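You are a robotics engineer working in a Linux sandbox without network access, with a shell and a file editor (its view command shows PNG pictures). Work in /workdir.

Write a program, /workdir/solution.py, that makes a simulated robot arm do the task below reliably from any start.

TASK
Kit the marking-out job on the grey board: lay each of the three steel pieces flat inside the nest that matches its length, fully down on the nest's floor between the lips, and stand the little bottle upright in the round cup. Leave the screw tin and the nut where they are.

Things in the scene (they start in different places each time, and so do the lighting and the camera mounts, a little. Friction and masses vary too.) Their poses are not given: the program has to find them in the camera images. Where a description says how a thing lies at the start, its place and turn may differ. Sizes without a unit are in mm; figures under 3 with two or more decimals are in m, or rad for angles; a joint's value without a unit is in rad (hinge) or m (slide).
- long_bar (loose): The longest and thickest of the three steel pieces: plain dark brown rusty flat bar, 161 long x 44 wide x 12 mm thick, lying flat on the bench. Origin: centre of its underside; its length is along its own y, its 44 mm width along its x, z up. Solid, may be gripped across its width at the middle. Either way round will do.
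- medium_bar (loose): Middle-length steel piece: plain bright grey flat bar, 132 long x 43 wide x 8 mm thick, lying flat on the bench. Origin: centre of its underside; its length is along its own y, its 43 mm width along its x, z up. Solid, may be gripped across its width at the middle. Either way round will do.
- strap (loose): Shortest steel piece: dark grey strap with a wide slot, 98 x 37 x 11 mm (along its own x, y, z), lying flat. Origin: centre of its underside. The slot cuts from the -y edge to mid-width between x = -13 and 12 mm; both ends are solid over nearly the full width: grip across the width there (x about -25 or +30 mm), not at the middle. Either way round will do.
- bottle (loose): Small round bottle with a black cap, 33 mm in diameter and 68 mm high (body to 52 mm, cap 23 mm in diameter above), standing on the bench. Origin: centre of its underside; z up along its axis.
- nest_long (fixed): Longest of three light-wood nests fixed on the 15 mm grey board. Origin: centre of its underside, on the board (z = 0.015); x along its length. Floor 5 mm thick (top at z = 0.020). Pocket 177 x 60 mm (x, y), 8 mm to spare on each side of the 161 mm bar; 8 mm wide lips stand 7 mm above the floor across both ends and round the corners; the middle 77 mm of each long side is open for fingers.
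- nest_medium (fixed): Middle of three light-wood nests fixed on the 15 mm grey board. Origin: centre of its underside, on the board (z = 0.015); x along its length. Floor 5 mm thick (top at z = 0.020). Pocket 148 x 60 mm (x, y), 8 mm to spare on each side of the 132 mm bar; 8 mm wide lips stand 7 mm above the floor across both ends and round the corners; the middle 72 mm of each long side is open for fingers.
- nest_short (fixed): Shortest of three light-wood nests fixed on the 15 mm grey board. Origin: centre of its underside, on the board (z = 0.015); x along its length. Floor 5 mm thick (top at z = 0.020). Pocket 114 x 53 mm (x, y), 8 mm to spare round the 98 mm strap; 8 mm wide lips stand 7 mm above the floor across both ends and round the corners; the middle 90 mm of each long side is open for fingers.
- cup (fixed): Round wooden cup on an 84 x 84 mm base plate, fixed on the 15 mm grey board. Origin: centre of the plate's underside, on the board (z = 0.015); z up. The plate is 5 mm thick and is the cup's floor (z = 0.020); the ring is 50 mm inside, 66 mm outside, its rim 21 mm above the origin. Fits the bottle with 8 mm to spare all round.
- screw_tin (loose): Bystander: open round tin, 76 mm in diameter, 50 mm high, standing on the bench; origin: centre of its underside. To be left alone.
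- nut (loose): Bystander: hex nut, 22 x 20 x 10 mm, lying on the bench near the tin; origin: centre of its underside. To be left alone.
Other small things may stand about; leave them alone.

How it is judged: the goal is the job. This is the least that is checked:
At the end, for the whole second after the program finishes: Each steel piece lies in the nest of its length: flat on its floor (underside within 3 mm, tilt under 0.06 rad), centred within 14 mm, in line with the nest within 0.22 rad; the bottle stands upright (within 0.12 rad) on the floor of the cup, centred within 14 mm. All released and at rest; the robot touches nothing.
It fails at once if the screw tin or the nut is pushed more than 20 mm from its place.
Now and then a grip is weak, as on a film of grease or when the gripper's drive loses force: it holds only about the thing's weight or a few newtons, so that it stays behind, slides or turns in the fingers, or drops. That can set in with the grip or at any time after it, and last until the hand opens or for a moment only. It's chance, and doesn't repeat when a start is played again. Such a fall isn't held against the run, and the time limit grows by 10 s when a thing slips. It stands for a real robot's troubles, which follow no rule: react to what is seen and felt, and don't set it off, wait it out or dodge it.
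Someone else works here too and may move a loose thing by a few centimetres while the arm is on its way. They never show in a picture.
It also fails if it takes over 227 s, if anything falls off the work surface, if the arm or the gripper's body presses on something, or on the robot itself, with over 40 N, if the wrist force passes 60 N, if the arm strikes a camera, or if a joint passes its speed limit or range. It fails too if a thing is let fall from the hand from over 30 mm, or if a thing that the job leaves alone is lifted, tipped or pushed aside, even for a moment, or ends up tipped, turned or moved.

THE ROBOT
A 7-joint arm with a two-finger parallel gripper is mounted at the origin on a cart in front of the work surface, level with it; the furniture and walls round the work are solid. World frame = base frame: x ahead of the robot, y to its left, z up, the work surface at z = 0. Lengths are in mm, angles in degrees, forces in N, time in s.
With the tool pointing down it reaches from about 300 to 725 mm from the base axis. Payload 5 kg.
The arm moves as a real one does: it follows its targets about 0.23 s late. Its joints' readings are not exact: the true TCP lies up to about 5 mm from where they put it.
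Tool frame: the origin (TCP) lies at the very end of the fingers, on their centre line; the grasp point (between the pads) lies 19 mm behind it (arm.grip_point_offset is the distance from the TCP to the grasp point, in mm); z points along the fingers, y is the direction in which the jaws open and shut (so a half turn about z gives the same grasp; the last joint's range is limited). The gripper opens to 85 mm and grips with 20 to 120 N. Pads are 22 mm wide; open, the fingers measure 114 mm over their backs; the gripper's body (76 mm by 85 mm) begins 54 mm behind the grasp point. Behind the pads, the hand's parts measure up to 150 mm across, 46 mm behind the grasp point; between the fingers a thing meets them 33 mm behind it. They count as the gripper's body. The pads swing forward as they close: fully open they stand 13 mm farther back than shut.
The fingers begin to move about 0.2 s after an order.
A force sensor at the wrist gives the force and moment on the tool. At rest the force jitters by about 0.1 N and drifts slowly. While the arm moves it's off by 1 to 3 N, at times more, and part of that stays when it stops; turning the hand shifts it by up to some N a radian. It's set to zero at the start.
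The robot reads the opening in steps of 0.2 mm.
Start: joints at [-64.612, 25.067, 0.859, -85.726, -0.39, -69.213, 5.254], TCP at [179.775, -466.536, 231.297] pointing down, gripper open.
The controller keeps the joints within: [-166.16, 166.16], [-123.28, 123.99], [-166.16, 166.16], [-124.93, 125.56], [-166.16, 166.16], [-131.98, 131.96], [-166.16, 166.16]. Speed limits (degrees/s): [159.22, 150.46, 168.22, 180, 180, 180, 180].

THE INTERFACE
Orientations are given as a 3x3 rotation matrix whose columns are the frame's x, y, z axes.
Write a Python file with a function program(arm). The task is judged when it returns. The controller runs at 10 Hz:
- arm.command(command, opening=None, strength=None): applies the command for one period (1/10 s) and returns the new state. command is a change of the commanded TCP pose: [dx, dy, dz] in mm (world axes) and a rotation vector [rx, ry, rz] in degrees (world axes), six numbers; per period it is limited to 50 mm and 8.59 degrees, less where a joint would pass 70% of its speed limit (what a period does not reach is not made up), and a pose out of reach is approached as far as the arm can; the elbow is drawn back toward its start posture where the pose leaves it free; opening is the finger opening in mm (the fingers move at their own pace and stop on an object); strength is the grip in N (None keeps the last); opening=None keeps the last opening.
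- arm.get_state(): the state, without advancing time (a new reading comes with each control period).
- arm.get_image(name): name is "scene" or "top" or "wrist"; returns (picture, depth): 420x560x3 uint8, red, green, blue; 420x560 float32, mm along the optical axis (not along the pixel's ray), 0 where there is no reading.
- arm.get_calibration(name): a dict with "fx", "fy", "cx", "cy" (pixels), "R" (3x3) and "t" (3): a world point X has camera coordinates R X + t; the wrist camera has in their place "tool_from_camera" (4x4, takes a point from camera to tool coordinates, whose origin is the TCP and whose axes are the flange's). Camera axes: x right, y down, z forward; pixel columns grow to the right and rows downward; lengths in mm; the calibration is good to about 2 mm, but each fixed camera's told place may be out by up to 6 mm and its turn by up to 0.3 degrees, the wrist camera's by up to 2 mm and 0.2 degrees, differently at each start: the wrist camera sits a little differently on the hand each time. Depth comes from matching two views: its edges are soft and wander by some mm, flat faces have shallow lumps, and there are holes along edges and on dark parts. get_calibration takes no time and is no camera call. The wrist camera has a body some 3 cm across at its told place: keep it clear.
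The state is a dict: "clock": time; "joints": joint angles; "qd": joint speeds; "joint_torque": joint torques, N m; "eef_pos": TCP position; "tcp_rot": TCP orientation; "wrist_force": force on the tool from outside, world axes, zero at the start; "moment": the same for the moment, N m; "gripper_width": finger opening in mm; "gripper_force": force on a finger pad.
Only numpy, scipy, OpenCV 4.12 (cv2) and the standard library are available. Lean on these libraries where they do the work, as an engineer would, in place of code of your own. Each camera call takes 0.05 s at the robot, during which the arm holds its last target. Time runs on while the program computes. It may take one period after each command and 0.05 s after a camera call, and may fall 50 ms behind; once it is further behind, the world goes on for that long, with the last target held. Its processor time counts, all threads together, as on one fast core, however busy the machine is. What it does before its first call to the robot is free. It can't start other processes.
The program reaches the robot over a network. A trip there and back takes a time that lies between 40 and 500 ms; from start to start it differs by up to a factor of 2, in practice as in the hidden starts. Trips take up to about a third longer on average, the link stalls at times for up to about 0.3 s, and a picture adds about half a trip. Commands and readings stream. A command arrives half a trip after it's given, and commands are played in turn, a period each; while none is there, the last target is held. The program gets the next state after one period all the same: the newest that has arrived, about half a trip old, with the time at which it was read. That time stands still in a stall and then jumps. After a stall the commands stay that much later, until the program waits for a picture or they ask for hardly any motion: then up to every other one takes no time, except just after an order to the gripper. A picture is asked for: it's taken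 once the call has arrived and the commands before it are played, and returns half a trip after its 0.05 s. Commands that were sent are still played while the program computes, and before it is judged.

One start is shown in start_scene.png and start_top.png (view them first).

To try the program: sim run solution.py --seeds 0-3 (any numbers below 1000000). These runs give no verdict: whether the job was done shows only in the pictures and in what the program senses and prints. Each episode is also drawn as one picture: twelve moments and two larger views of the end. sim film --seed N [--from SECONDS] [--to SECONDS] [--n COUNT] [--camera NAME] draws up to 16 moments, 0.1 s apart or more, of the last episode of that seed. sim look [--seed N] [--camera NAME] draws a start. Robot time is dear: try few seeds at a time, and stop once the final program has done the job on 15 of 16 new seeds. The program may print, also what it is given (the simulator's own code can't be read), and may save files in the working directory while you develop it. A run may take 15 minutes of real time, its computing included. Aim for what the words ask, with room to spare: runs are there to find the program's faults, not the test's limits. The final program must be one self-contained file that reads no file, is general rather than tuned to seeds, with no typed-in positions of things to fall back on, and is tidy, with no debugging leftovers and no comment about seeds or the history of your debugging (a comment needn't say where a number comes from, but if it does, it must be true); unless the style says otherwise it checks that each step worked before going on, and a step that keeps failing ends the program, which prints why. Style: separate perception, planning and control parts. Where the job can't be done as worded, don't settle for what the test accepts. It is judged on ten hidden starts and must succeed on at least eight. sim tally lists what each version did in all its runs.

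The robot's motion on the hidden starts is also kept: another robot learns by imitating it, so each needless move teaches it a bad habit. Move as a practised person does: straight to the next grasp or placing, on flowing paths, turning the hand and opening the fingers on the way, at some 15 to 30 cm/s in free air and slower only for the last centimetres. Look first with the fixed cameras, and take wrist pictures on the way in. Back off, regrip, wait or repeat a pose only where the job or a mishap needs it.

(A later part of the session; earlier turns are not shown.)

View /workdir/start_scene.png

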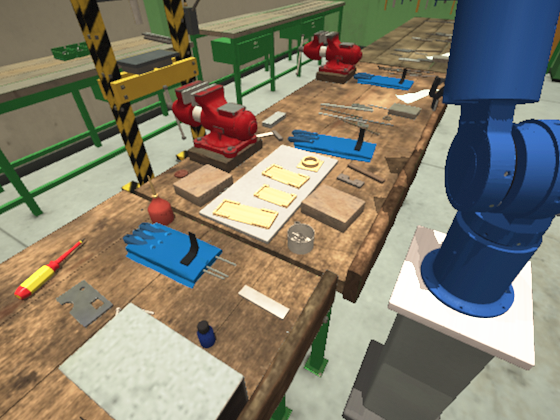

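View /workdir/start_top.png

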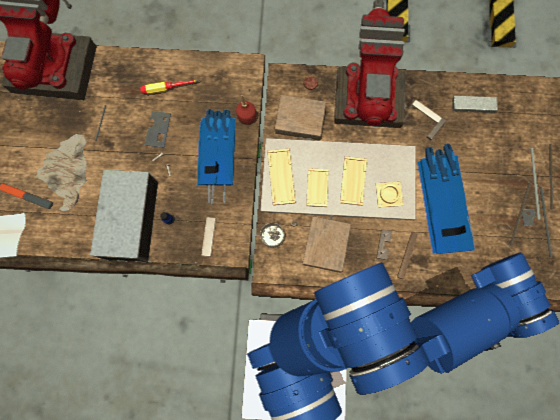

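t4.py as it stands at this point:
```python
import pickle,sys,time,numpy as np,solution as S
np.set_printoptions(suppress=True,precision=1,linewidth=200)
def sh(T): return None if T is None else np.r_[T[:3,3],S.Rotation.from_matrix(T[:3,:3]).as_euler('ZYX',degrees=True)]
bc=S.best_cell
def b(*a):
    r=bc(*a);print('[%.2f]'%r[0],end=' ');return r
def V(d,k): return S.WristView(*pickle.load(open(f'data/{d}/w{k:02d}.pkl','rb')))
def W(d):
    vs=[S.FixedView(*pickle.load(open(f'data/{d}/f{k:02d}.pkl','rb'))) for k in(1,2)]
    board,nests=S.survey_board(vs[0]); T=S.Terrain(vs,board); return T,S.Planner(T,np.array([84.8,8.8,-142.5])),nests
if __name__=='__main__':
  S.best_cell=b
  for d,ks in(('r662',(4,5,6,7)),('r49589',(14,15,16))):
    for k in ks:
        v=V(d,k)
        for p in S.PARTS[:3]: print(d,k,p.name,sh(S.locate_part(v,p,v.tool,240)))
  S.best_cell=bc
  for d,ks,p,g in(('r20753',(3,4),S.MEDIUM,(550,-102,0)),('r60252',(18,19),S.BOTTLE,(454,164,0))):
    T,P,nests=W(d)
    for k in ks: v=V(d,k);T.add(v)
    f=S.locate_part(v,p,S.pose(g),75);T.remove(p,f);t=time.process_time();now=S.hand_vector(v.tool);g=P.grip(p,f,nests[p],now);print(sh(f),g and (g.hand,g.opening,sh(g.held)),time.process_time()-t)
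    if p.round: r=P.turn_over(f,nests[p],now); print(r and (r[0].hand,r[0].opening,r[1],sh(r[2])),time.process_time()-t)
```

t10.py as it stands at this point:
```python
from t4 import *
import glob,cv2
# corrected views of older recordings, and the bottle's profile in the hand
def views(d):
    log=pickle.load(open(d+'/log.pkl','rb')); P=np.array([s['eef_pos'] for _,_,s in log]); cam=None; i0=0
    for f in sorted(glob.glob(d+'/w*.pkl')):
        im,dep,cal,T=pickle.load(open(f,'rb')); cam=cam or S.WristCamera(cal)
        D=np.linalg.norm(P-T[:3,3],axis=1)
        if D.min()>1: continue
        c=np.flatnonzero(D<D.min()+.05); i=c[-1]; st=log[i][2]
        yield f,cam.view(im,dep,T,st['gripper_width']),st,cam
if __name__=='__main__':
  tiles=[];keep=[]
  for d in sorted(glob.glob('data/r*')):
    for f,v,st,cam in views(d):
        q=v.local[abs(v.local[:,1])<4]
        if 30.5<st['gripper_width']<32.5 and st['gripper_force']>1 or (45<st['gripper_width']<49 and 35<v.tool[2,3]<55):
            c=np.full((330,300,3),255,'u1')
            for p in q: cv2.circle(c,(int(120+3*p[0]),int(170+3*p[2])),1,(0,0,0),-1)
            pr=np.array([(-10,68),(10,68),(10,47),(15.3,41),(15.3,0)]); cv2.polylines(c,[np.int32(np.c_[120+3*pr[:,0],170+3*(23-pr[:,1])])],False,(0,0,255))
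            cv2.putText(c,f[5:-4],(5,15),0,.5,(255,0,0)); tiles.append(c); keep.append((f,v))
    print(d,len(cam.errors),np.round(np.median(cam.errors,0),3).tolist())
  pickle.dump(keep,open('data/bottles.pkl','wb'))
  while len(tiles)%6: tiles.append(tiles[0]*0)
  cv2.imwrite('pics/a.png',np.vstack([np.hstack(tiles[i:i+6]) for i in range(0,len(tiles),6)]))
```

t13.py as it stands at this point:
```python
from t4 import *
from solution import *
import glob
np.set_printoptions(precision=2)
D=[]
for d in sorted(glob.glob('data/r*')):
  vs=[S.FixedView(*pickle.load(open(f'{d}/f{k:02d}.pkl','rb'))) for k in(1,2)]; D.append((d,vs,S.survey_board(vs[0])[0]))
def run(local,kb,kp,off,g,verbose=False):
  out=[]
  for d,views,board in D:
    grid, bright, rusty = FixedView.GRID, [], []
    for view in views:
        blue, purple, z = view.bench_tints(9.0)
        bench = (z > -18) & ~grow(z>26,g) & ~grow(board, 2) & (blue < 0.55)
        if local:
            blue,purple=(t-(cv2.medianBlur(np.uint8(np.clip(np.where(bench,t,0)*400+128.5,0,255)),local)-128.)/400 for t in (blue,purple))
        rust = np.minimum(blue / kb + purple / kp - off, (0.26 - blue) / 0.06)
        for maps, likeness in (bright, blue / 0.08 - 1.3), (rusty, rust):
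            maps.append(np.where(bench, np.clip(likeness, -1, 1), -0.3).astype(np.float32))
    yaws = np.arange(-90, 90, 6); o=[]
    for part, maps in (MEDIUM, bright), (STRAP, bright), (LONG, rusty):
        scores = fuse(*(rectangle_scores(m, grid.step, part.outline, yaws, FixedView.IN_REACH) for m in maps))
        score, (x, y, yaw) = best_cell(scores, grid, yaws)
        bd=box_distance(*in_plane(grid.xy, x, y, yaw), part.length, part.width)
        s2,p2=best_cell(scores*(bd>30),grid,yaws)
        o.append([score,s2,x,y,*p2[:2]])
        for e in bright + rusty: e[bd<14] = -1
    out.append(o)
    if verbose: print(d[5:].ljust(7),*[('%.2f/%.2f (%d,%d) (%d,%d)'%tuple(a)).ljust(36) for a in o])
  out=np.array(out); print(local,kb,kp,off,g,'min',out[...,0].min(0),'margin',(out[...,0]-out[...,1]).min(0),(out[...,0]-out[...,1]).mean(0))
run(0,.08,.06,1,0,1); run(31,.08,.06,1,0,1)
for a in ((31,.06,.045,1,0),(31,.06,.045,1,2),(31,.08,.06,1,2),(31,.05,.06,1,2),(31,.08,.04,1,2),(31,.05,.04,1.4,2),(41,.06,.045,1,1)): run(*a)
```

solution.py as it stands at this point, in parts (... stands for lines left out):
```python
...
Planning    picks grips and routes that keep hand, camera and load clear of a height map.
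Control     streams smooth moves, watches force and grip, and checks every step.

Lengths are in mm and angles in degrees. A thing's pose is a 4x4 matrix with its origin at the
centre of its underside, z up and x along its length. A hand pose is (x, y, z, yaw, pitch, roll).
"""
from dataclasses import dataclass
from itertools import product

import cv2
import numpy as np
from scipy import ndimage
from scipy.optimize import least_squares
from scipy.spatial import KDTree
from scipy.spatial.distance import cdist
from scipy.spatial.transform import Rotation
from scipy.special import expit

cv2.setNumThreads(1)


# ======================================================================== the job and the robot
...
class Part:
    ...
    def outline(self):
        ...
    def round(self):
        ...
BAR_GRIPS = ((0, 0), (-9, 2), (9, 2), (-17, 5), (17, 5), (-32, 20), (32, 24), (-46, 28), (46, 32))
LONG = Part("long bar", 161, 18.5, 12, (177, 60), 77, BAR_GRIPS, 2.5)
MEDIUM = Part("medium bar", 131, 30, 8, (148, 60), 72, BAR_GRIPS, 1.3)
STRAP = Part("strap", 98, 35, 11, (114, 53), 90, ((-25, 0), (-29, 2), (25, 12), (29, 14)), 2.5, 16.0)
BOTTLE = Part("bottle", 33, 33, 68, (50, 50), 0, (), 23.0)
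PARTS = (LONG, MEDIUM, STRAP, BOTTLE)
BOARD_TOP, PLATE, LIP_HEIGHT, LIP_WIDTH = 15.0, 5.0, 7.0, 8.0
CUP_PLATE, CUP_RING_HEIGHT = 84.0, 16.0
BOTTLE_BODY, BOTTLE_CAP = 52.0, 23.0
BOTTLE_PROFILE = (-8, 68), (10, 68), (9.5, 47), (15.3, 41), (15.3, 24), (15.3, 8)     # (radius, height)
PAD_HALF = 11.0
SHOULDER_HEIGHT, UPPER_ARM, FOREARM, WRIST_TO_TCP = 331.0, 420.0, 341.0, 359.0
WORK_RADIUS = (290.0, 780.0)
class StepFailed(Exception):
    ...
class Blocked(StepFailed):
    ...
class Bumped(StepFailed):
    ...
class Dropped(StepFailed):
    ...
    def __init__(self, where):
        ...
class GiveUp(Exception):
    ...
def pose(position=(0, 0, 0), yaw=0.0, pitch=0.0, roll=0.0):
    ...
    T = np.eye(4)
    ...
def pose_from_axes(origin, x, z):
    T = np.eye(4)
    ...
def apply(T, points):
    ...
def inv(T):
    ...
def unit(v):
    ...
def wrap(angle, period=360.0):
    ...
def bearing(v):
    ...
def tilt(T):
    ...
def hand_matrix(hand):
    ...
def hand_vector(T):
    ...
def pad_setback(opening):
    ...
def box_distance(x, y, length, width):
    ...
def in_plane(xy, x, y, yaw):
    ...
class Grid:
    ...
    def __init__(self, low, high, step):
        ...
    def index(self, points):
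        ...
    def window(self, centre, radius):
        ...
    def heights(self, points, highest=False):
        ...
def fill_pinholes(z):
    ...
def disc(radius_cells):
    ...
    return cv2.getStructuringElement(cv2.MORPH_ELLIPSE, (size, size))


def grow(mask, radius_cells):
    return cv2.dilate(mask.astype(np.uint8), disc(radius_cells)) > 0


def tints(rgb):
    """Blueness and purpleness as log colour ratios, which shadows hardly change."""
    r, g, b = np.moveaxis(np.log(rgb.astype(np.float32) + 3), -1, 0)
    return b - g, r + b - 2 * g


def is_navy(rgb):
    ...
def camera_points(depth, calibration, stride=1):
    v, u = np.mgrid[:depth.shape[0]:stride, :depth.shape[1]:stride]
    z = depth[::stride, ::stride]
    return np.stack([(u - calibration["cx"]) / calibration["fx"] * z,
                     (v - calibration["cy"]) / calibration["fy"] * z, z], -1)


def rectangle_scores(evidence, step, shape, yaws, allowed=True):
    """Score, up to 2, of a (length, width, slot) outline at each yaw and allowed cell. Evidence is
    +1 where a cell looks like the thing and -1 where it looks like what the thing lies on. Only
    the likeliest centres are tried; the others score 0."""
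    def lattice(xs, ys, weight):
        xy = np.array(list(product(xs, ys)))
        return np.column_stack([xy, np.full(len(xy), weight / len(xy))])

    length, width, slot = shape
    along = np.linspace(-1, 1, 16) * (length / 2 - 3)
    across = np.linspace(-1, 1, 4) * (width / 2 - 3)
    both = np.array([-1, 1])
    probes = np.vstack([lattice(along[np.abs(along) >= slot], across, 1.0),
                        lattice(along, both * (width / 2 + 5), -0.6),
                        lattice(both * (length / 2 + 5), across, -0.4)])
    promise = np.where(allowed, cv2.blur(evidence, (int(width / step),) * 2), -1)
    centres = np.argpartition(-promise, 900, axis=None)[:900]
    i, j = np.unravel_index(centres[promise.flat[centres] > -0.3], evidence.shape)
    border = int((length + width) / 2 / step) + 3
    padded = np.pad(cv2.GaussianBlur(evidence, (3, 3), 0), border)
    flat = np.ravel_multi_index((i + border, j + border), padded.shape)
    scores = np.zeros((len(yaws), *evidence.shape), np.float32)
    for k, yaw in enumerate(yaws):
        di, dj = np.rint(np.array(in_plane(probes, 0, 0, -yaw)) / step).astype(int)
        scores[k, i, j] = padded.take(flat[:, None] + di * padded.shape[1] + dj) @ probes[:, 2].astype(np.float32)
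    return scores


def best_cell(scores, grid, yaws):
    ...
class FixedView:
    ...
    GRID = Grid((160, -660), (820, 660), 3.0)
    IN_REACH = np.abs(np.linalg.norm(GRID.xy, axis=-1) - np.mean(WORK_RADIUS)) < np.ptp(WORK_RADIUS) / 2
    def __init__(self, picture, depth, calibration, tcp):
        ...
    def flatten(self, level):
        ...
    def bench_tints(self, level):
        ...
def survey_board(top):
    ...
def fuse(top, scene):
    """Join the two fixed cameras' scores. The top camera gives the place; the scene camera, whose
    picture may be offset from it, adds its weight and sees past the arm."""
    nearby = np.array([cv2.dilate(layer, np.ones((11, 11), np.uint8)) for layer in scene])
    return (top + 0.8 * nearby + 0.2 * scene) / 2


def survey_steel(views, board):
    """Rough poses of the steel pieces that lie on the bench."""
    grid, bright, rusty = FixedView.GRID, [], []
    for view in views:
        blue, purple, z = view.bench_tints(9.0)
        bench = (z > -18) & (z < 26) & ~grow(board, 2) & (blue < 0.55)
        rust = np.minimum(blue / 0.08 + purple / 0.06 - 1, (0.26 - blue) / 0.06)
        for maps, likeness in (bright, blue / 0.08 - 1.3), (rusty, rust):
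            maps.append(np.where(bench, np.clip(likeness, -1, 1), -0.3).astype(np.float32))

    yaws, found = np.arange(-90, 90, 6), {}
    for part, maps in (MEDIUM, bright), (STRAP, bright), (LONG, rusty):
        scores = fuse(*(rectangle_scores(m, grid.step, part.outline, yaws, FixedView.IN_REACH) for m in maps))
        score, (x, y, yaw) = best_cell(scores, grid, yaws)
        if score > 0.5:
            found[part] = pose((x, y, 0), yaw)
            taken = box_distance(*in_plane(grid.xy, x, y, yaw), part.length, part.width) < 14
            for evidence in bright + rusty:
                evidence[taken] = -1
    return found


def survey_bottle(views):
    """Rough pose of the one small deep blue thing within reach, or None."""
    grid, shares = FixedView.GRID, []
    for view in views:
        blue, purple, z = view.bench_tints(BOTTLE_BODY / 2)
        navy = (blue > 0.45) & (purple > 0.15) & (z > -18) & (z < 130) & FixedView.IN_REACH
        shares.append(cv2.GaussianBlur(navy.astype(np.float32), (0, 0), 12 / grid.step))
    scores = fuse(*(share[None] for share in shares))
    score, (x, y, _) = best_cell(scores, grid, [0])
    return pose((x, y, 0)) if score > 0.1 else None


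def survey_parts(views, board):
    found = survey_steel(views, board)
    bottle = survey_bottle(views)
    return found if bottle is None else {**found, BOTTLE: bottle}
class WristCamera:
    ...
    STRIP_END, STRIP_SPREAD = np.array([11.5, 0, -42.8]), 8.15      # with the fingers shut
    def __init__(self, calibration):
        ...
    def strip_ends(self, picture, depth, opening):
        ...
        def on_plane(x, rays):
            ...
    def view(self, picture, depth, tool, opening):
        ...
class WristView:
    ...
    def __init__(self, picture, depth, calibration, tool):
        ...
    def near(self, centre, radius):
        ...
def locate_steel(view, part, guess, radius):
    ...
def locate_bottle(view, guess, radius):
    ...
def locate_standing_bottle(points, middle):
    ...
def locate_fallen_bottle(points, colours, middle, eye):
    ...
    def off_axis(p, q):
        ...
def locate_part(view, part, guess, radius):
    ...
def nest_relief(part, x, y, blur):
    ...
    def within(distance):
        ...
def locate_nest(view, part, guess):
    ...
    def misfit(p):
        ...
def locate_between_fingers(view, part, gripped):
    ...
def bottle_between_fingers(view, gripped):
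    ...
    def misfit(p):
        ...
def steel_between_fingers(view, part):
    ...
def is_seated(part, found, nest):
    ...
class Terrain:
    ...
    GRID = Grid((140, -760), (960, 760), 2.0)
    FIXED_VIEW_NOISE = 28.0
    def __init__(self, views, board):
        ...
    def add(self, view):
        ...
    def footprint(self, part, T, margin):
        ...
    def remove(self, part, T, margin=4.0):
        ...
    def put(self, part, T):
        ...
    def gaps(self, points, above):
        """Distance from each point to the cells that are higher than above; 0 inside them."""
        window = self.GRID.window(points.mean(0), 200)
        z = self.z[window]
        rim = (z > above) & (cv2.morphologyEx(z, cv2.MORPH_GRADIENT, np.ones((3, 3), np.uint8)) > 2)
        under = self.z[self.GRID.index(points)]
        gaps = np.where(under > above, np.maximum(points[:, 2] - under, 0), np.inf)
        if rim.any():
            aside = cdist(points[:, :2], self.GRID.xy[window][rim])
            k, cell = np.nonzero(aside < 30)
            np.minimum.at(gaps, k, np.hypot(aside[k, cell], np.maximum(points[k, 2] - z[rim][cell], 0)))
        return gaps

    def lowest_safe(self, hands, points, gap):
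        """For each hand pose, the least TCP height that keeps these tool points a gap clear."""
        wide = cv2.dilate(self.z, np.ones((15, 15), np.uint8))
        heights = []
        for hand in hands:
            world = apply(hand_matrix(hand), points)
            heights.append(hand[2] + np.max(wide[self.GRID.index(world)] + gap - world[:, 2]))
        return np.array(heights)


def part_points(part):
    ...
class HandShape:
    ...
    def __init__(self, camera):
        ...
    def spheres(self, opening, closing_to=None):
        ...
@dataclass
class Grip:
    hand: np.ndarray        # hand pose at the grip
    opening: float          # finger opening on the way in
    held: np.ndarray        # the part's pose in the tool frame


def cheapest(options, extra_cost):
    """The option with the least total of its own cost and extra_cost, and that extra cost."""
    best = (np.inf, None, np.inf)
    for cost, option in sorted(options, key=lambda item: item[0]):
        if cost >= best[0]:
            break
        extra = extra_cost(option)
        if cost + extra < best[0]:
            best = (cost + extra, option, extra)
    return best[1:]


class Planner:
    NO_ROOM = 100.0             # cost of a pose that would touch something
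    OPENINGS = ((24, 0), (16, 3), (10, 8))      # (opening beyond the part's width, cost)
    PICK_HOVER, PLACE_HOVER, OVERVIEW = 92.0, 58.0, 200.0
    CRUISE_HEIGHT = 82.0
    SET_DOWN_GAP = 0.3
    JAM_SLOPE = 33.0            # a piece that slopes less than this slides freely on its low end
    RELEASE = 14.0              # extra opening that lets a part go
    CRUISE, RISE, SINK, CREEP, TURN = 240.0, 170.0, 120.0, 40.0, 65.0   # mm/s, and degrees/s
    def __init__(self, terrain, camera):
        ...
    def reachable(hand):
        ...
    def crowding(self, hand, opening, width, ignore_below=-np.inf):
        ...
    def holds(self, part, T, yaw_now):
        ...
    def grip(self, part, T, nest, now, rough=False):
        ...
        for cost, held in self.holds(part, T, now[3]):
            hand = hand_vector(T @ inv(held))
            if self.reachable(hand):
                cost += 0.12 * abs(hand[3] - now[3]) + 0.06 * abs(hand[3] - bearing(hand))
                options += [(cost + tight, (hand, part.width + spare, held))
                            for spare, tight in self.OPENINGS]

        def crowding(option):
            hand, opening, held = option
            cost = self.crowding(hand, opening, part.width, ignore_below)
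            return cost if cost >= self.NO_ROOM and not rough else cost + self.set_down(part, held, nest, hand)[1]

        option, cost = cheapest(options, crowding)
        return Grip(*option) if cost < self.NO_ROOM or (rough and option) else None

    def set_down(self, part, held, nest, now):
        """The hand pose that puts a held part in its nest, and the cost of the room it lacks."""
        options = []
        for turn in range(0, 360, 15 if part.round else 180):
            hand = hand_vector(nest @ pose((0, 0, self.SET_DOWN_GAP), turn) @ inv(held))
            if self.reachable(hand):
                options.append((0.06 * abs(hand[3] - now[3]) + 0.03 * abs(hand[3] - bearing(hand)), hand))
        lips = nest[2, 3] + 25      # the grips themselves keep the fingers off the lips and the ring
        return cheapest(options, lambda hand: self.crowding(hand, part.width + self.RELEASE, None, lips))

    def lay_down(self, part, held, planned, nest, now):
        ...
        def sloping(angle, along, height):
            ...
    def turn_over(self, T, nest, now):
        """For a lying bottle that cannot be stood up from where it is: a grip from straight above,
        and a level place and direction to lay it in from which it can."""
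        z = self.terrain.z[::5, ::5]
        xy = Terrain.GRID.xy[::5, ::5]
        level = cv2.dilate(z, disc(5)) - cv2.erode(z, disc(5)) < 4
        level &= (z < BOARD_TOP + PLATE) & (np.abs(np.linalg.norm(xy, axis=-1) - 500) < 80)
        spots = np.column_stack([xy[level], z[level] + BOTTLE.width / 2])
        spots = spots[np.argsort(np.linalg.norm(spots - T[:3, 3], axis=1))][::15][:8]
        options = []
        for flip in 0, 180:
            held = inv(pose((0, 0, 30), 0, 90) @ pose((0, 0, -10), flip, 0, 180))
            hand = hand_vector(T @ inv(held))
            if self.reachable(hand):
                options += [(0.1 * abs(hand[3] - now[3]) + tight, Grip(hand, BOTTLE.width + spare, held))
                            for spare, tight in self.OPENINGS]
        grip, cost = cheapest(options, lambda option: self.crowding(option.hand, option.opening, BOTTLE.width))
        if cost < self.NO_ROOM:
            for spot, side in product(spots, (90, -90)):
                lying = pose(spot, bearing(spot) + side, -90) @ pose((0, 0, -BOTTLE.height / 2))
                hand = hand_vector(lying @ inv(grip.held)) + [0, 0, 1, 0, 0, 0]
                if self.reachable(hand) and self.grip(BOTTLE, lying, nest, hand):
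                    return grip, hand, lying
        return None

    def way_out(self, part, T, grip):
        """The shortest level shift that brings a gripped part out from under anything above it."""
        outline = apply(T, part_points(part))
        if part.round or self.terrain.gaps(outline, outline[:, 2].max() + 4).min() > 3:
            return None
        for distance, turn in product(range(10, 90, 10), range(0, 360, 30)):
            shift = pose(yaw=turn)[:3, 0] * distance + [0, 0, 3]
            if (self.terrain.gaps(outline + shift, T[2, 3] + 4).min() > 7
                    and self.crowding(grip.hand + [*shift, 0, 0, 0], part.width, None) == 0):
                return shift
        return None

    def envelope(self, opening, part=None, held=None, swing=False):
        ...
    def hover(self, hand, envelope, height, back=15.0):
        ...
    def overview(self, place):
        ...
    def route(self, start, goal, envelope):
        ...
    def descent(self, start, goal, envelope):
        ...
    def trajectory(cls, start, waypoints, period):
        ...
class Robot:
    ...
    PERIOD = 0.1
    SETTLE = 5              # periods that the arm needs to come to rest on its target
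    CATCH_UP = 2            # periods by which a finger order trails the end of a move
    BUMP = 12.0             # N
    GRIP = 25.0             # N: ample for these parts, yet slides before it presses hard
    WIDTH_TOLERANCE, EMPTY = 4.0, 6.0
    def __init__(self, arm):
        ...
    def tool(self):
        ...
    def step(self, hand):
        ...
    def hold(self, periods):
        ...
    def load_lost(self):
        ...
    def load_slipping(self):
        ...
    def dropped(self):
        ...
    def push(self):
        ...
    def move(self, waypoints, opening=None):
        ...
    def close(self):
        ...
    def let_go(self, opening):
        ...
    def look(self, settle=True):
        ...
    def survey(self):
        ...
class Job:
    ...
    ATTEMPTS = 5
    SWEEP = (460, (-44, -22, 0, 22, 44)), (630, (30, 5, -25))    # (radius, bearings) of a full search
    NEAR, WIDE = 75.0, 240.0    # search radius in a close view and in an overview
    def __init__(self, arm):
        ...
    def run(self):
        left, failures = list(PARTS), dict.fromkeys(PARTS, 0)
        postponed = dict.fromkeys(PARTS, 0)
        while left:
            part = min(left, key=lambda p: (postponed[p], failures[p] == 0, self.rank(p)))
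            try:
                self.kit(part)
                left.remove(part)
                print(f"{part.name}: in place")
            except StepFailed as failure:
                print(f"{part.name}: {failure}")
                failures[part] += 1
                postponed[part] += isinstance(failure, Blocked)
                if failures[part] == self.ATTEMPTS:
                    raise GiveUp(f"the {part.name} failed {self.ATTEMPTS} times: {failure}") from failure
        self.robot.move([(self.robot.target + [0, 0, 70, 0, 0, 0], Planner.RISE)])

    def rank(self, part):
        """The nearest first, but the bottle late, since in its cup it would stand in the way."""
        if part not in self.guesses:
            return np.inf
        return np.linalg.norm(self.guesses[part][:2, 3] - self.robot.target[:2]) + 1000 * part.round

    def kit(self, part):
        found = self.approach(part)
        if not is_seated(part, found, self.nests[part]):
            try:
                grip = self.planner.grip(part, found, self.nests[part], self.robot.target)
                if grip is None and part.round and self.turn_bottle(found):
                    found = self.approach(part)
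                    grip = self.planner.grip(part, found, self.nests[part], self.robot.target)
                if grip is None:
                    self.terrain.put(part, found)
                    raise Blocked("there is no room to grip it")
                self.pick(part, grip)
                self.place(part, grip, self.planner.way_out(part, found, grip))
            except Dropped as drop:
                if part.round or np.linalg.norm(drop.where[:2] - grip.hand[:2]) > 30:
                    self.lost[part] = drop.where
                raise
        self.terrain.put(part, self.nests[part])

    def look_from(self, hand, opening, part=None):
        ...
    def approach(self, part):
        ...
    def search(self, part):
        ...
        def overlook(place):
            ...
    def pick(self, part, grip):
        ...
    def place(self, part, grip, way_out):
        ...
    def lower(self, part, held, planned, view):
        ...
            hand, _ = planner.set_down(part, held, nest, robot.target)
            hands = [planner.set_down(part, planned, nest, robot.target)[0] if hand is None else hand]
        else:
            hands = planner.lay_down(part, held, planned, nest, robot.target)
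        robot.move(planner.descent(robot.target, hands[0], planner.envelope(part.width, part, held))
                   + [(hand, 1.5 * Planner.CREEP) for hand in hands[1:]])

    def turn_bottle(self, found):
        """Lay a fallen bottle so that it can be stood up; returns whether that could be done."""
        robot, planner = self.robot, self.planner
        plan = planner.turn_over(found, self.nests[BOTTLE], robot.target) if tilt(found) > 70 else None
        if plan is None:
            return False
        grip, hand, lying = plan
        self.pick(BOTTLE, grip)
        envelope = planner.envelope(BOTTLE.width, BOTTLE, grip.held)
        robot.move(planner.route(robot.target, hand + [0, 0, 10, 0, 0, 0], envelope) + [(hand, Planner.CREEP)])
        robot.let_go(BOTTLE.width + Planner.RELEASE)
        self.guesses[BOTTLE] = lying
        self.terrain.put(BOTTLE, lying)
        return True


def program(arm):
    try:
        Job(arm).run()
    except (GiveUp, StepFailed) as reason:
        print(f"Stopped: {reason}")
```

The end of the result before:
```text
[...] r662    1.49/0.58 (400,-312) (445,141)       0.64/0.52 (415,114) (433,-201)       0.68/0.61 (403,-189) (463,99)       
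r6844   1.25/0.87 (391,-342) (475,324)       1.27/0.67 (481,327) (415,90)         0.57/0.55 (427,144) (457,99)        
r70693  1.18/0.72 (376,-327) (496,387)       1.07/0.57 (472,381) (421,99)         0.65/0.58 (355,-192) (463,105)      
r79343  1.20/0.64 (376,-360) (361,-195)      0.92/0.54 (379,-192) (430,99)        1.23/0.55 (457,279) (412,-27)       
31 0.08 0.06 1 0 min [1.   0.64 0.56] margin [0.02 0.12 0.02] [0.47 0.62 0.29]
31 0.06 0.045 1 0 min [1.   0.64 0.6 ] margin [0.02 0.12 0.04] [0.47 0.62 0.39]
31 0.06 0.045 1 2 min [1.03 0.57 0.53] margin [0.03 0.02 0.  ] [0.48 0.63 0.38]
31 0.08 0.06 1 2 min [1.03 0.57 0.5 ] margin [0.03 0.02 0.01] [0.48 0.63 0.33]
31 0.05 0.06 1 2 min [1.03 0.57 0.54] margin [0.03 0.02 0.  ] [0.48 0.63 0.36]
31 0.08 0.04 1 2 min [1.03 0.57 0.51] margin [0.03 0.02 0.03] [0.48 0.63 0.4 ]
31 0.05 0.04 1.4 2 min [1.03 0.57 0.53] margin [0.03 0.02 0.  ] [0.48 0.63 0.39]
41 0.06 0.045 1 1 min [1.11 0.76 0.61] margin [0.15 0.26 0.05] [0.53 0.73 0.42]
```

```bash
cd /workdir && cat > t14.py <<'E'
from t4 import *
from solution import *
rows=[]
for d in ('r48632','r60252','r20753'):
  vs=[S.FixedView(*pickle.load(open(f'data/{d}/f{k:02d}.pkl','rb'))) for k in(1,2)]; board=S.survey_board(vs[0])[0]
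  for view in vs:
    blue, purple, z = view.bench_tints(9.0)
    bench = (z > -18) & (z<26) & ~grow(board, 2) & (blue < 0.55)
    f=lambda x:cv2.cvtColor((x.clip(0,255).astype('u1'))[::-1,::-1].copy(),8)
    r0=np.clip(np.minimum(blue / .08 + purple / .06 - 1, (0.26 - blue) / 0.06),-1,1)
    b,p=(t-(cv2.medianBlur(np.uint8(np.clip(np.where(bench,t,0)*400+128.5,0,255)),41)-128.)/400 for t in (blue,purple))
    r1=np.clip(np.minimum(b / .06 + p / .045 - 1, (0.26 - b) / 0.06),-1,1)
    rows.append(np.hstack([f(z*4+80),f(blue*600+128),f(np.where(bench,r0,-.3)*127+128),f(np.where(bench,r1,-.3)*127+128)]))
cv2.imwrite('pics/a.png',np.vstack(rows))
E
python t14.py
```

View /workdir/pics/a.png

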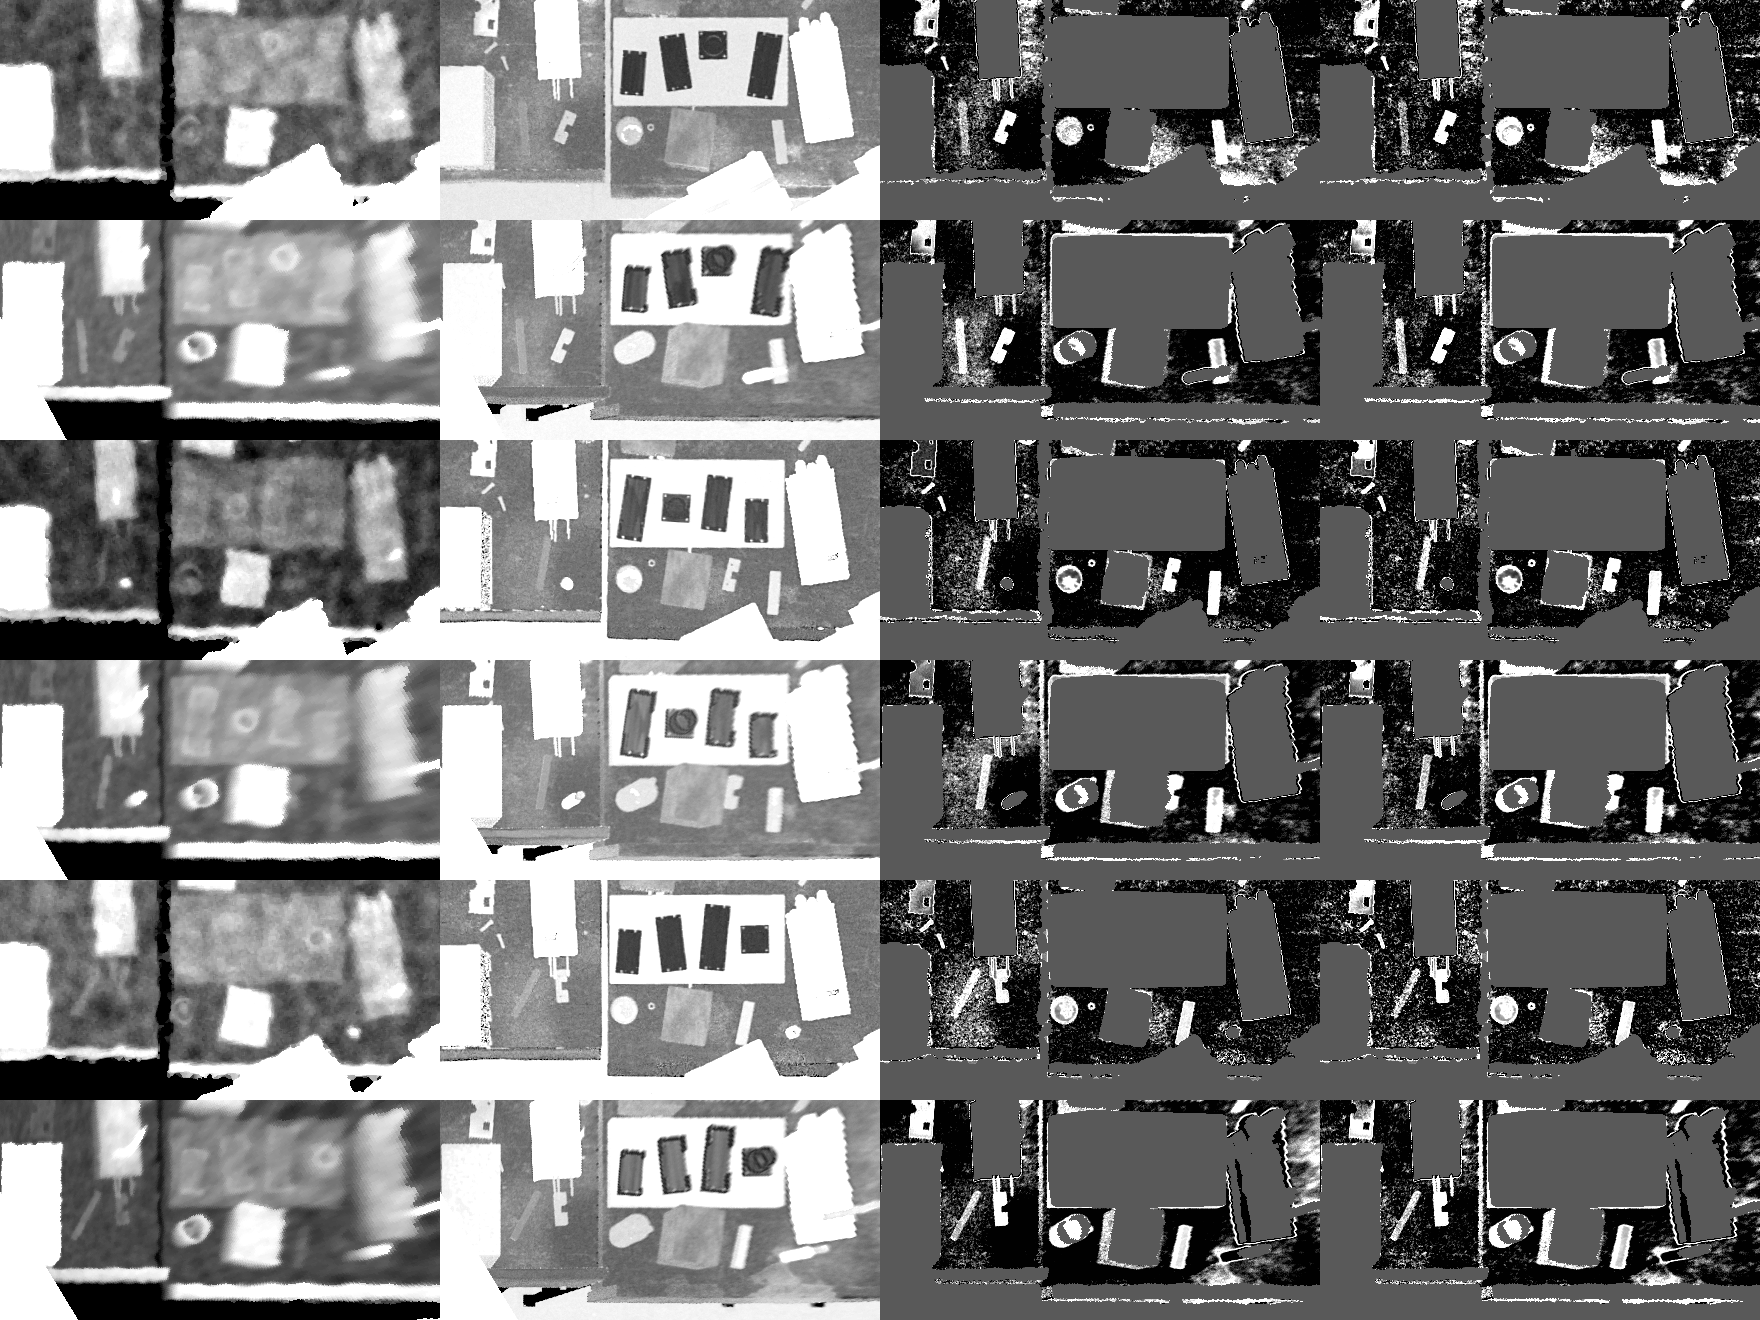

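```bash
cd /workdir && cat > t15.py <<'E'
exec(open('t13.py').read().split('def run')[0])
import inspect
src=inspect.getsource(S.rectangle_scores)
def mk(n,k):
    g=dict(vars(S)); exec(src.replace('900',str(n)).replace("cv2.blur(evidence, (int(width / step),) * 2), -1","cv2.blur(evidence, (int(width / step),) * 2)-%f*cv2.blur(evidence, (3*int(width / step),) * 2), -1"%k),g); return g['rectangle_scores']
def run(local,kb,kp,kz,off,g,n,k,verbose=False):
  out=[]; rs=mk(n,k); t=time.process_time()
  for d,views,board in D:
    grid, bright, rusty = FixedView.GRID, [], []
    for view in views:
        blue, purple, z = view.bench_tints(9.0)
        bench = (z > -18) & ~grow(z>26,g) & ~grow(board, 2) & (blue < 0.55)
        loc=lambda t,s:t-(cv2.medianBlur(np.uint8(np.clip(np.where(bench,t,0)*s+128.5,0,255)),local)-128.)/s
        b,p,h=(loc(blue,400),loc(purple,400),loc(z,4)) if local else (blue,purple,z)
        rust = np.minimum(b / kb + p / kp +np.clip(h,-8,8)/kz- off, (0.26 - b) / 0.06)
        for maps, likeness in (bright, blue / 0.08 - 1.3), (rusty, rust):
            maps.append(np.where(bench, np.clip(likeness, -1, 1), -0.3).astype(np.float32))
    yaws = np.arange(-90, 90, 6); o=[]
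    for part, maps in (MEDIUM, bright), (STRAP, bright), (LONG, rusty):
        scores = fuse(*(rs(m, grid.step, part.outline, yaws, FixedView.IN_REACH) for m in maps))
        score, (x, y, yaw) = best_cell(scores, grid, yaws)
        bd=box_distance(*in_plane(grid.xy, x, y, yaw), part.length, part.width)
        s2,p2=best_cell(scores*(bd>30),grid,yaws)
        o.append([score,s2,x,y,*p2[:2]])
        for e in bright + rusty: e[bd<14] = -1
    out.append(o)
    if verbose: print(d[5:].ljust(7),*[('%.2f/%.2f (%d,%d) (%d,%d)'%tuple(a)).ljust(36) for a in o])
  out=np.array(out); print(local,kb,kp,kz,off,g,n,k,'min',out[...,0].min(0),'margin',(out[...,0]-out[...,1]).min(0),(out[...,0]-out[...,1]).mean(0),'%.2f s'%((time.process_time()-t)/len(D)))
if __name__=='__main__':
 for a in ((0,.08,.06,1e3,1,0,900,1),(0,.08,.06,1e3,1,0,2000,1),(41,.06,.045,1e3,1,0,2000,1),(41,.06,.045,1e3,1,2,2000,1),(41,.06,.045,8,1.3,2,2000,1),(41,.06,.045,8,1.3,3,2000,1),(41,.06,.045,5,1.5,3,2000,1),(41,.06,.045,8,1.3,3,8000,1)): run(*a)
 run(41,.06,.045,8,1.3,3,2000,1,1)
E
python t15.py
```

```text
0 0.08 0.06 1000.0 1 0 900 1 min [1.19 0.86 0.67] margin [0.17 0.34 0.09] [0.5  0.79 0.39] 0.24 s
0 0.08 0.06 1000.0 1 0 2000 1 min [1.19 0.89 0.7 ] margin [0.13 0.32 0.12] [0.48 0.81 0.38] 0.27 s
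41 0.06 0.045 1000.0 1 0 2000 1 min [1.19 0.89 0.77] margin [0.13 0.32 0.11] [0.48 0.81 0.39] 0.27 s
41 0.06 0.045 1000.0 1 2 2000 1 min [1.15 0.77 0.79] margin [0.07 0.29 0.18] [0.48 0.82 0.45] 0.31 s
41 0.06 0.045 8 1.3 2 2000 1 min [1.15 0.77 0.94] margin [0.07 0.29 0.26] [0.48 0.82 0.53] 0.29 s
41 0.06 0.045 8 1.3 3 2000 1 min [1.13 0.71 0.92] margin [0.05 0.25 0.26] [0.48 0.83 0.54] 0.24 s
41 0.06 0.045 5 1.5 3 2000 1 min [1.13 0.71 0.92] margin [0.05 0.25 0.27] [0.48 0.83 0.53] 0.27 s
41 0.06 0.045 8 1.3 3 8000 1 min [1.13 0.71 0.92] margin [0.05 0.25 0.17] [0.48 0.83 0.45] 2.83 s
r20753  1.33/0.93 (394,-258) (484,294)       1.37/0.46 (499,294) (427,114)        1.44/0.69 (478,399) (406,-15)       
r27517  1.67/0.88 (487,420) (370,-381)       1.13/0.47 (367,-381) (427,117)       1.36/0.58 (475,231) (412,-15)       
r32042  1.48/1.07 (463,417) (460,294)        1.56/0.54 (451,297) (409,114)        0.92/0.65 (370,-234) (406,-21)      
r41009  1.74/0.77 (454,276) (385,-210)       1.20/0.49 (388,-210) (439,84)        1.32/0.60 (385,-348) (409,-12)      
r46556  1.18/0.99 (403,-303) (430,225)       1.45/0.52 (436,228) (550,150)        1.23/0.63 (385,-366) (415,-15)      
r48632  1.13/0.99 (394,-360) (451,279)       1.41/0.44 (436,285) (436,-447)       1.05/0.47 (436,408) (652,192)       
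r49300  1.18/1.13 (367,-321) (448,294)       1.61/0.54 (457,288) (442,123)        0.98/0.72 (394,-234) (355,-282)     
r49473  1.62/0.97 (487,216) (370,-387)       1.41/0.47 (388,-387) (421,108)       0.99/0.65 (376,-258) (403,-18)      
r49589  1.41/1.08 (388,-354) (409,228)       1.63/0.49 (394,228) (430,96)         0.97/0.64 (400,-240) (403,-15)      
r60252  1.45/0.84 (361,-345) (403,-213)      1.12/0.47 (415,-216) (406,105)       1.32/0.57 (451,348) (409,-18)       
r662    1.54/0.63 (400,-312) (409,-198)      0.82/0.49 (424,-201) (424,132)       1.13/0.51 (478,375) (412,-15)       
r6844   1.25/1.08 (391,-342) (499,324)       1.54/0.48 (484,324) (430,-432)       1.24/0.64 (448,453) (403,-15)       
r70693  1.30/0.96 (376,-327) (481,384)       1.43/0.46 (481,384) (637,366)        0.93/0.64 (382,-192) (406,-12)      
r79343  1.29/0.51 (376,-363) (439,141)       0.71/0.45 (379,-195) (442,117)       1.21/0.54 (457,279) (379,-402)      
41 0.06 0.045 8 1.3 3 2000 1 min [1.13 0.71 0.92] margin [0.05 0.25 0.26] [0.48 0.83 0.54] 0.29 s
```

```bash
cd /workdir && cat > e4.py <<'E'
exec(open('ed.py').read())
rep('''    promise = np.where(allowed, cv2.blur(evidence, (int(width / step),) * 2), -1)
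    centres = np.argpartition(-promise, 900, axis=None)[:900]
    i, j = np.unravel_index(centres[promise.flat[centres] > -0.3], evidence.shape)
''','''    narrow, broad = (cv2.blur(evidence, (int(k * width / step),) * 2) for k in (1, 3))
    promise = np.where(allowed, narrow - 0.8 * broad, -1)
    centres = np.argpartition(-promise, CENTRES_TRIED, axis=None)[:CENTRES_TRIED]
    i, j = np.unravel_index(centres[promise.flat[centres] > -0.3], evidence.shape)
''')
rep('''def rectangle_scores(evidence, step, shape, yaws, allowed=True):''','''def rectangle_scores(evidence, step, shape, yaws, allowed=True, tries=1800):''')
s=s.replace('CENTRES_TRIED','tries')
between('def survey_steel','def survey_bottle','''def survey_steel(views, board):
    """Rough poses of the steel pieces that lie on the bench."""
    grid, yaws, bright, rusty = FixedView.GRID, np.arange(-90, 90, 6), [], []
    for view in views:
        blue, purple, z = view.bench_tints(9.0)
        bench = (z > -18) & (z < 26) & ~grow(board, 2) & (blue < 0.55)
        bright.append(np.where(bench, np.clip(blue / 0.08 - 1.3, -1, 1), -0.3).astype(np.float32))
        bench &= ~grow(z > 26, 2)
        blue, purple, z = (above_surroundings(image / step, bench)
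                           for image, step in ((blue, 0.06), (purple, 0.045), (z, 8)))
        rust = np.minimum(blue + purple + np.clip(z, -1, 1) - 1.3, 4.3 - blue)
        rusty.append(np.where(bench, np.clip(rust, -1, 1), -0.3).astype(np.float32))

    def scores_of(part, maps):
        return fuse(*(rectangle_scores(m, grid.step, part.outline, yaws, FixedView.IN_REACH) for m in maps))

    def assign(order):
        """Each piece in turn takes its best free place: the total score, the poses and the cells taken."""
        total, poses, taken = 0, {}, np.zeros(grid.shape, bool)
        for part in order:
            score, (x, y, yaw) = best_cell(scores[part] * ~taken, grid, yaws)
            if score > 0.55:
                total, poses[part] = total + score, pose((x, y, 0), yaw)
                taken |= box_distance(*in_plane(grid.xy, x, y, yaw), part.length, part.width) < 14
        return total, poses, taken

    scores = {part: scores_of(part, bright) for part in (MEDIUM, STRAP)}
    _, found, taken = max(map(assign, permutations(scores)), key=lambda result: result[0])
    scores[LONG] = scores_of(LONG, [np.where(taken, np.float32(-1), evidence) for evidence in rusty])
    return {**found, **assign([LONG])[1]}


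''')
rep('''def tints(rgb):''','''def above_surroundings(image, valid):
    """An image with values of up to about 5, less its median over some 40 cells."""
    median = cv2.medianBlur(np.uint8(np.clip(np.where(valid, image, 0) * 25 + 128.5, 0, 255)), 41)
    return image - (median - 128.0) / 25


def tints(rgb):''')
rep('import product','import permutations, product')
save()
E
python e4.py; cat > t16.py <<'E'
from t4 import *
import glob
S.best_cell=b
for d in sorted(glob.glob('data/r*')):
  vs=[S.FixedView(*pickle.load(open(f'{d}/f{k:02d}.pkl','rb'))) for k in(1,2)]; t=time.process_time(); print(d[5:],end=' '); board=S.survey_board(vs[0])[0]; g=S.survey_parts(vs,board)
  print('\n    ',*[(p.name[:3],*T[:2,3].astype(int).tolist()) for p,T in g.items()],round(time.process_time()-t,2))
E
python t16.py
```

```text
r20753 [1.75] [1.75] [1.78] [1.88] [1.39] [1.37] [1.37] [1.39] [1.44] [0.48] 
     ('med', 388, -255) ('str', 499, 294) ('lon', 478, 399) ('bot', 358, -390) 0.79
r27517 [1.77] [1.72] [1.76] [1.78] [1.67] [1.22] [1.26] [0.89] [1.36] [0.40] 
     ('med', 487, 420) ('str', 367, -381) ('lon', 475, 231) ('bot', 316, -291) 0.48
r32042 [1.75] [1.74] [1.79] [1.78] [1.48] [1.56] [1.56] [1.48] [0.96] [0.41] 
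     ('med', 463, 417) ('str', 451, 297) ('lon', 373, -231) ('bot', 310, -291) 0.53
r41009 [1.82] [1.73] [1.74] [1.85] [1.74] [1.29] [1.33] [0.89] [1.33] [0.60] 
     ('med', 454, 276) ('str', 388, -210) ('lon', 385, -348) ('bot', 394, 441) 0.53
r46556 [1.73] [1.76] [1.78] [1.84] [1.24] [1.45] [1.45] [1.24] [1.23] [0.55] 
     ('med', 403, -303) ('str', 436, 228) ('lon', 382, -366) ('bot', 418, 312) 1.2
r48632 [1.77] [1.75] [1.77] [1.88] [1.19] [1.41] [1.41] [1.19] [1.06] [0.40] 
     ('med', 394, -360) ('str', 436, 285) ('lon', 436, 408) ('bot', 349, -279) 0.48
r49300 [1.75] [1.76] [1.76] [1.83] [1.26] [1.61] [1.61] [1.26] [0.99] [0.55] 
     ('med', 367, -321) ('str', 457, 288) ('lon', 394, -234) ('bot', 367, 210) 0.45
r49473 [1.72] [1.69] [1.74] [1.76] [1.62] [1.41] [1.41] [1.62] [1.00] [0.63] 
     ('med', 487, 216) ('str', 388, -387) ('lon', 376, -258) ('bot', 487, 408) 0.52
r49589 [1.70] [1.80] [1.77] [1.79] [1.41] [1.63] [1.63] [1.41] [1.00] [0.58] 
     ('med', 388, -354) ('str', 394, 228) ('lon', 400, -240) ('bot', 388, 399) 0.81
r60252 [1.77] [1.75] [1.84] [1.72] [1.46] [1.31] [1.31] [1.46] [1.33] [0.55] 
     ('med', 361, -345) ('str', 415, -216) ('lon', 451, 348) ('bot', 382, 270) 0.53
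r662 [1.75] [1.78] [1.77] [1.78] [1.57] [0.89] [1.24] [0.77] [1.14] [0.52] 
     ('med', 400, -312) ('str', 424, -201) ('lon', 478, 375) ('bot', 466, 225) 0.59
r6844 [1.80] [1.76] [1.73] [1.89] [1.32] [1.54] [1.54] [1.32] [1.29] [0.63] 
     ('med', 391, -342) ('str', 484, 324) ('lon', 448, 453) ('bot', 412, -270) 0.59
r70693 [1.77] [1.71] [1.77] [1.79] [1.32] [1.43] [1.43] [1.32] [0.98] [0.61] 
     ('med', 376, -327) ('str', 481, 384) ('lon', 382, -192) ('bot', 517, 300) 1.83
r79343 [1.63] [1.67] [1.74] [1.84] [1.33] [0.95] [1.13] [0.67] [1.21] [0.57] 
     ('med', 376, -363) ('str', 379, -192) ('lon', 457, 279) ('bot', 406, 363) 0.78
```

```bash
cd /workdir && cat > e5.py <<'E'
exec(open('ed.py').read())
between('        window = self.GRID.window(points.mean(0), 200)','    def lowest_safe','''        low, high = points[:, :2].min(0), points[:, :2].max(0)
        window = self.GRID.window((low + high) / 2, (high - low) / 2 + 26)
        z = self.z[window]
        rim = (z > above) & (cv2.morphologyEx(z, cv2.MORPH_GRADIENT, np.ones((3, 3), np.uint8)) > 2)
        under = self.z[self.GRID.index(points)]
        gaps = np.where(under > above, np.maximum(points[:, 2] - under, 0), np.inf)
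        if rim.any():
            near = KDTree(points[:, :2]).sparse_distance_matrix(KDTree(self.GRID.xy[window][rim]), 25,
                                                                output_type="ndarray")
            over = np.maximum(points[near["i"], 2] - z[rim][near["j"]], 0)
            np.minimum.at(gaps, near["i"], np.hypot(near["v"], over))
        return gaps

''')
rep('from scipy.spatial.distance import cdist\n','')
between('        def crowding(option):','    def set_down','''        def crowding(option):
            hand, opening, held = option
            cost = self.crowding(hand, opening, part.width, ignore_below)
            return cost if cost >= self.NO_ROOM else cost + self.set_down(part, held, nest, hand)[1]

        option, cost = cheapest(options, crowding, self.NO_ROOM * (3 if rough else 1))
        return option and Grip(*option)

''')
between('def cheapest','class Planner','''def cheapest(options, extra_cost, limit=np.inf):
    """The option with the least total of its own cost and extra_cost, and that extra cost, which
    has to stay under the limit."""
    best = (np.inf, None, np.inf)
    for cost, option in sorted(options, key=lambda item: item[0]):
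        if cost >= best[0]:
            break
        extra = extra_cost(option)
        if extra < limit and cost + extra < best[0]:
            best = (cost + extra, option, extra)
    return best[1:]


''')
rep('''        grip, cost = cheapest(options, lambda option: self.crowding(option.hand, option.opening, BOTTLE.width))
        if cost < self.NO_ROOM:
''','''        grip, _ = cheapest(options, lambda g: self.crowding(g.hand, g.opening, BOTTLE.width), self.NO_ROOM)
        if grip is not None:
''')
rep('''    def way_out(self''','''    def nudge(self, part, T, nest, now):
        """For a piece too close to something to be gripped: the hand poses between which the edges
        of both fingers push it sideways to where there is room, and its pose there."""
        outline, floor = part_points(part), T[2, 3] + 4
        for distance, side in product((15, 30, 50), (1, -1)):
            way = [T @ pose((0, side * d, 0)) for d in np.arange(10, distance + 13, 6)]
            if self.terrain.gaps(np.vstack([apply(P, outline) for P in way]), floor).min() < 4:
                continue
            options, push = [], np.r_[side * T[:2, 1], 0, 0, 0, 0]
            for lean, flip in product((0, 10, 20, 30), (0, 180)):
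                clear = part.width / 2 + 4 + (part.height - 3) * np.tan(np.radians(lean))
                edge = T @ pose((0, -side * clear, 2.5), side * 90, -lean)
                hand = hand_vector(edge @ pose((-PAD_HALF, 0, -pad_setback(self.PUSH_OPENING)), flip, 0, 180))
                if self.reachable(hand):
                    options.append((0.3 * lean + 0.06 * abs(hand[3] - now[3]), hand))
            travel = np.linspace(0, distance + 12, 4)
            hand, _ = cheapest(options, lambda hand: max(
                self.crowding(hand + d * push, self.PUSH_OPENING, None, floor) for d in travel), self.NO_ROOM)
            if hand is not None and self.grip(part, T @ pose((0, side * distance, 0)), nest, now):
                return hand, hand + travel[-1] * push, T @ pose((0, side * (distance + 8), 0))
        return None

    def way_out(self''')
rep('''    RELEASE = 14.0 ''','''    PUSH_OPENING = 50.0
    RELEASE = 14.0 ''')
rep('''                self.kit(part)
''','''                self.kit(part, patient=not postponed[part] and self.has_neighbour(part, left))
''')
rep('''    def kit(self, part):
''','''    def has_neighbour(self, part, left):
        """Whether another part that is still to be moved lies close to this one."""
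        places = {p: T[:2, 3] for p, T in self.guesses.items() if p in left}
        return part in places and sum(np.linalg.norm(xy - places[part]) < 90 for xy in places.values()) > 1

    def kit(self, part, patient):
        """Put one part in its nest. One that cannot be gripped where it is waits for its neighbour
        to go if patient, and is otherwise moved to where it can."""
''')
rep('''                if grip is None and part.round and self.turn_bottle(found):
''','''                make_room = self.turn_bottle if part.round else self.nudge
                if grip is None and not patient and make_room(part, found):
''')
between('    def turn_bottle','def program','''    def turn_bottle(self, part, found):
        """Lay a fallen bottle so that it can be stood up; returns whether that could be done."""
        robot, planner = self.robot, self.planner
        plan = planner.turn_over(found, self.nests[part], robot.target) if tilt(found) > 70 else None
        if plan is None:
            return False
        grip, hand, lying = plan
        self.pick(part, grip)
        route = planner.route(robot.target, hand + [0, 0, 10, 0, 0, 0],
                              planner.envelope(part.width, part, grip.held))
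        robot.move(route + [(hand, Planner.CREEP)])
        robot.let_go(part.width + Planner.RELEASE)
        self.guesses[part] = lying
        self.terrain.put(part, lying)
        return True

    def nudge(self, part, found):
        """Push a piece to where it can be gripped; returns whether that could be done."""
        robot, planner = self.robot, self.planner
        plan = planner.nudge(part, found, self.nests[part], robot.target)
        if plan is None:
            return False
        start, end, self.guesses[part] = plan
        robot.opening = Planner.PUSH_OPENING
        robot.move(planner.descent(robot.target, start, planner.envelope(robot.opening))
                   + [(start + 0.1 * (end - start), Planner.CREEP / 4), (end, Planner.CREEP)])
        self.terrain.put(part, self.guesses[part])
        return True


''')
save()
E
python e5.py; cat > t17.py <<'E'
from t10 import *
d='r6844'; T,P,nests=W(d)
for f,v,st,cam in views('data/'+d):
    if v.tool[1,3]>400 and v.tool[2,3]>80:
        t=time.process_time(); g=P.grip(S.LONG,S.pose((448,453,0),-8),nests[S.LONG],S.hand_vector(v.tool),True); print('rough',g and g.hand,time.process_time()-t)
        T.add(v); p=S.locate_part(v,S.LONG,S.pose((448,453,0)),75); print(f,sh(p)); T.remove(S.LONG,p); now=S.hand_vector(v.tool)
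        t=time.process_time(); print(P.grip(S.LONG,p,nests[S.LONG],now),time.process_time()-t)
        t=time.process_time(); r=P.nudge(S.LONG,p,nests[S.LONG],now); print(r and (r[0],r[1],sh(r[2])),time.process_time()-t)
        break
import cProfile; cProfile.run('P.grip(S.LONG,p,nests[S.LONG],now)',sort='tottime')
E
python t17.py | head -24
```

```text
rough [448.  453.    2.4  -8.    0.   -0. ] 0.5349010669999998
data/r6844/w07.pkl [459.8 451.6  -1.6  -6.5   0.    0. ]
None 0.49061827299999994
None 0.7336581130000002
         184940 function calls in 0.449 seconds

   Ordered by: internal time

   ncalls  tottime  percall  cumtime  percall filename:lineno(function)
    11234    0.078    0.000    0.112    0.000 function_base.py:26(linspace)
      216    0.057    0.000    0.058    0.000 _kdtree.py:804(sparse_distance_matrix)
      216    0.051    0.000    0.221    0.001 solution.py:698(gaps)
      432    0.045    0.000    0.065    0.000 _kdtree.py:353(__init__)
      216    0.041    0.000    0.180    0.001 solution.py:739(spheres)
     2377    0.022    0.000    0.022    0.000 {method 'reduce' of 'numpy.ufunc' objects}
     1801    0.019    0.000    0.019    0.000 {built-in method numpy.array}
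      216    0.017    0.000    0.017    0.000 {morphologyEx}
      504    0.017    0.000    0.022    0.000 solution.py:87(pose)
    11450    0.008    0.000    0.008    0.000 {built-in method numpy.arange}
      432    0.006    0.000    0.016    0.000 solution.py:165(index)
    11234    0.005    0.000    0.005    0.000 {method 'reshape' of 'numpy.ndarray' objects}
      216    0.005    0.000    0.428    0.002 solution.py:805(crowding)
      217    0.005    0.000    0.005    0.000 solution.py:101(apply)
      504    0.005    0.000    0.007    0.000 _methods.py:98(_clip)
```

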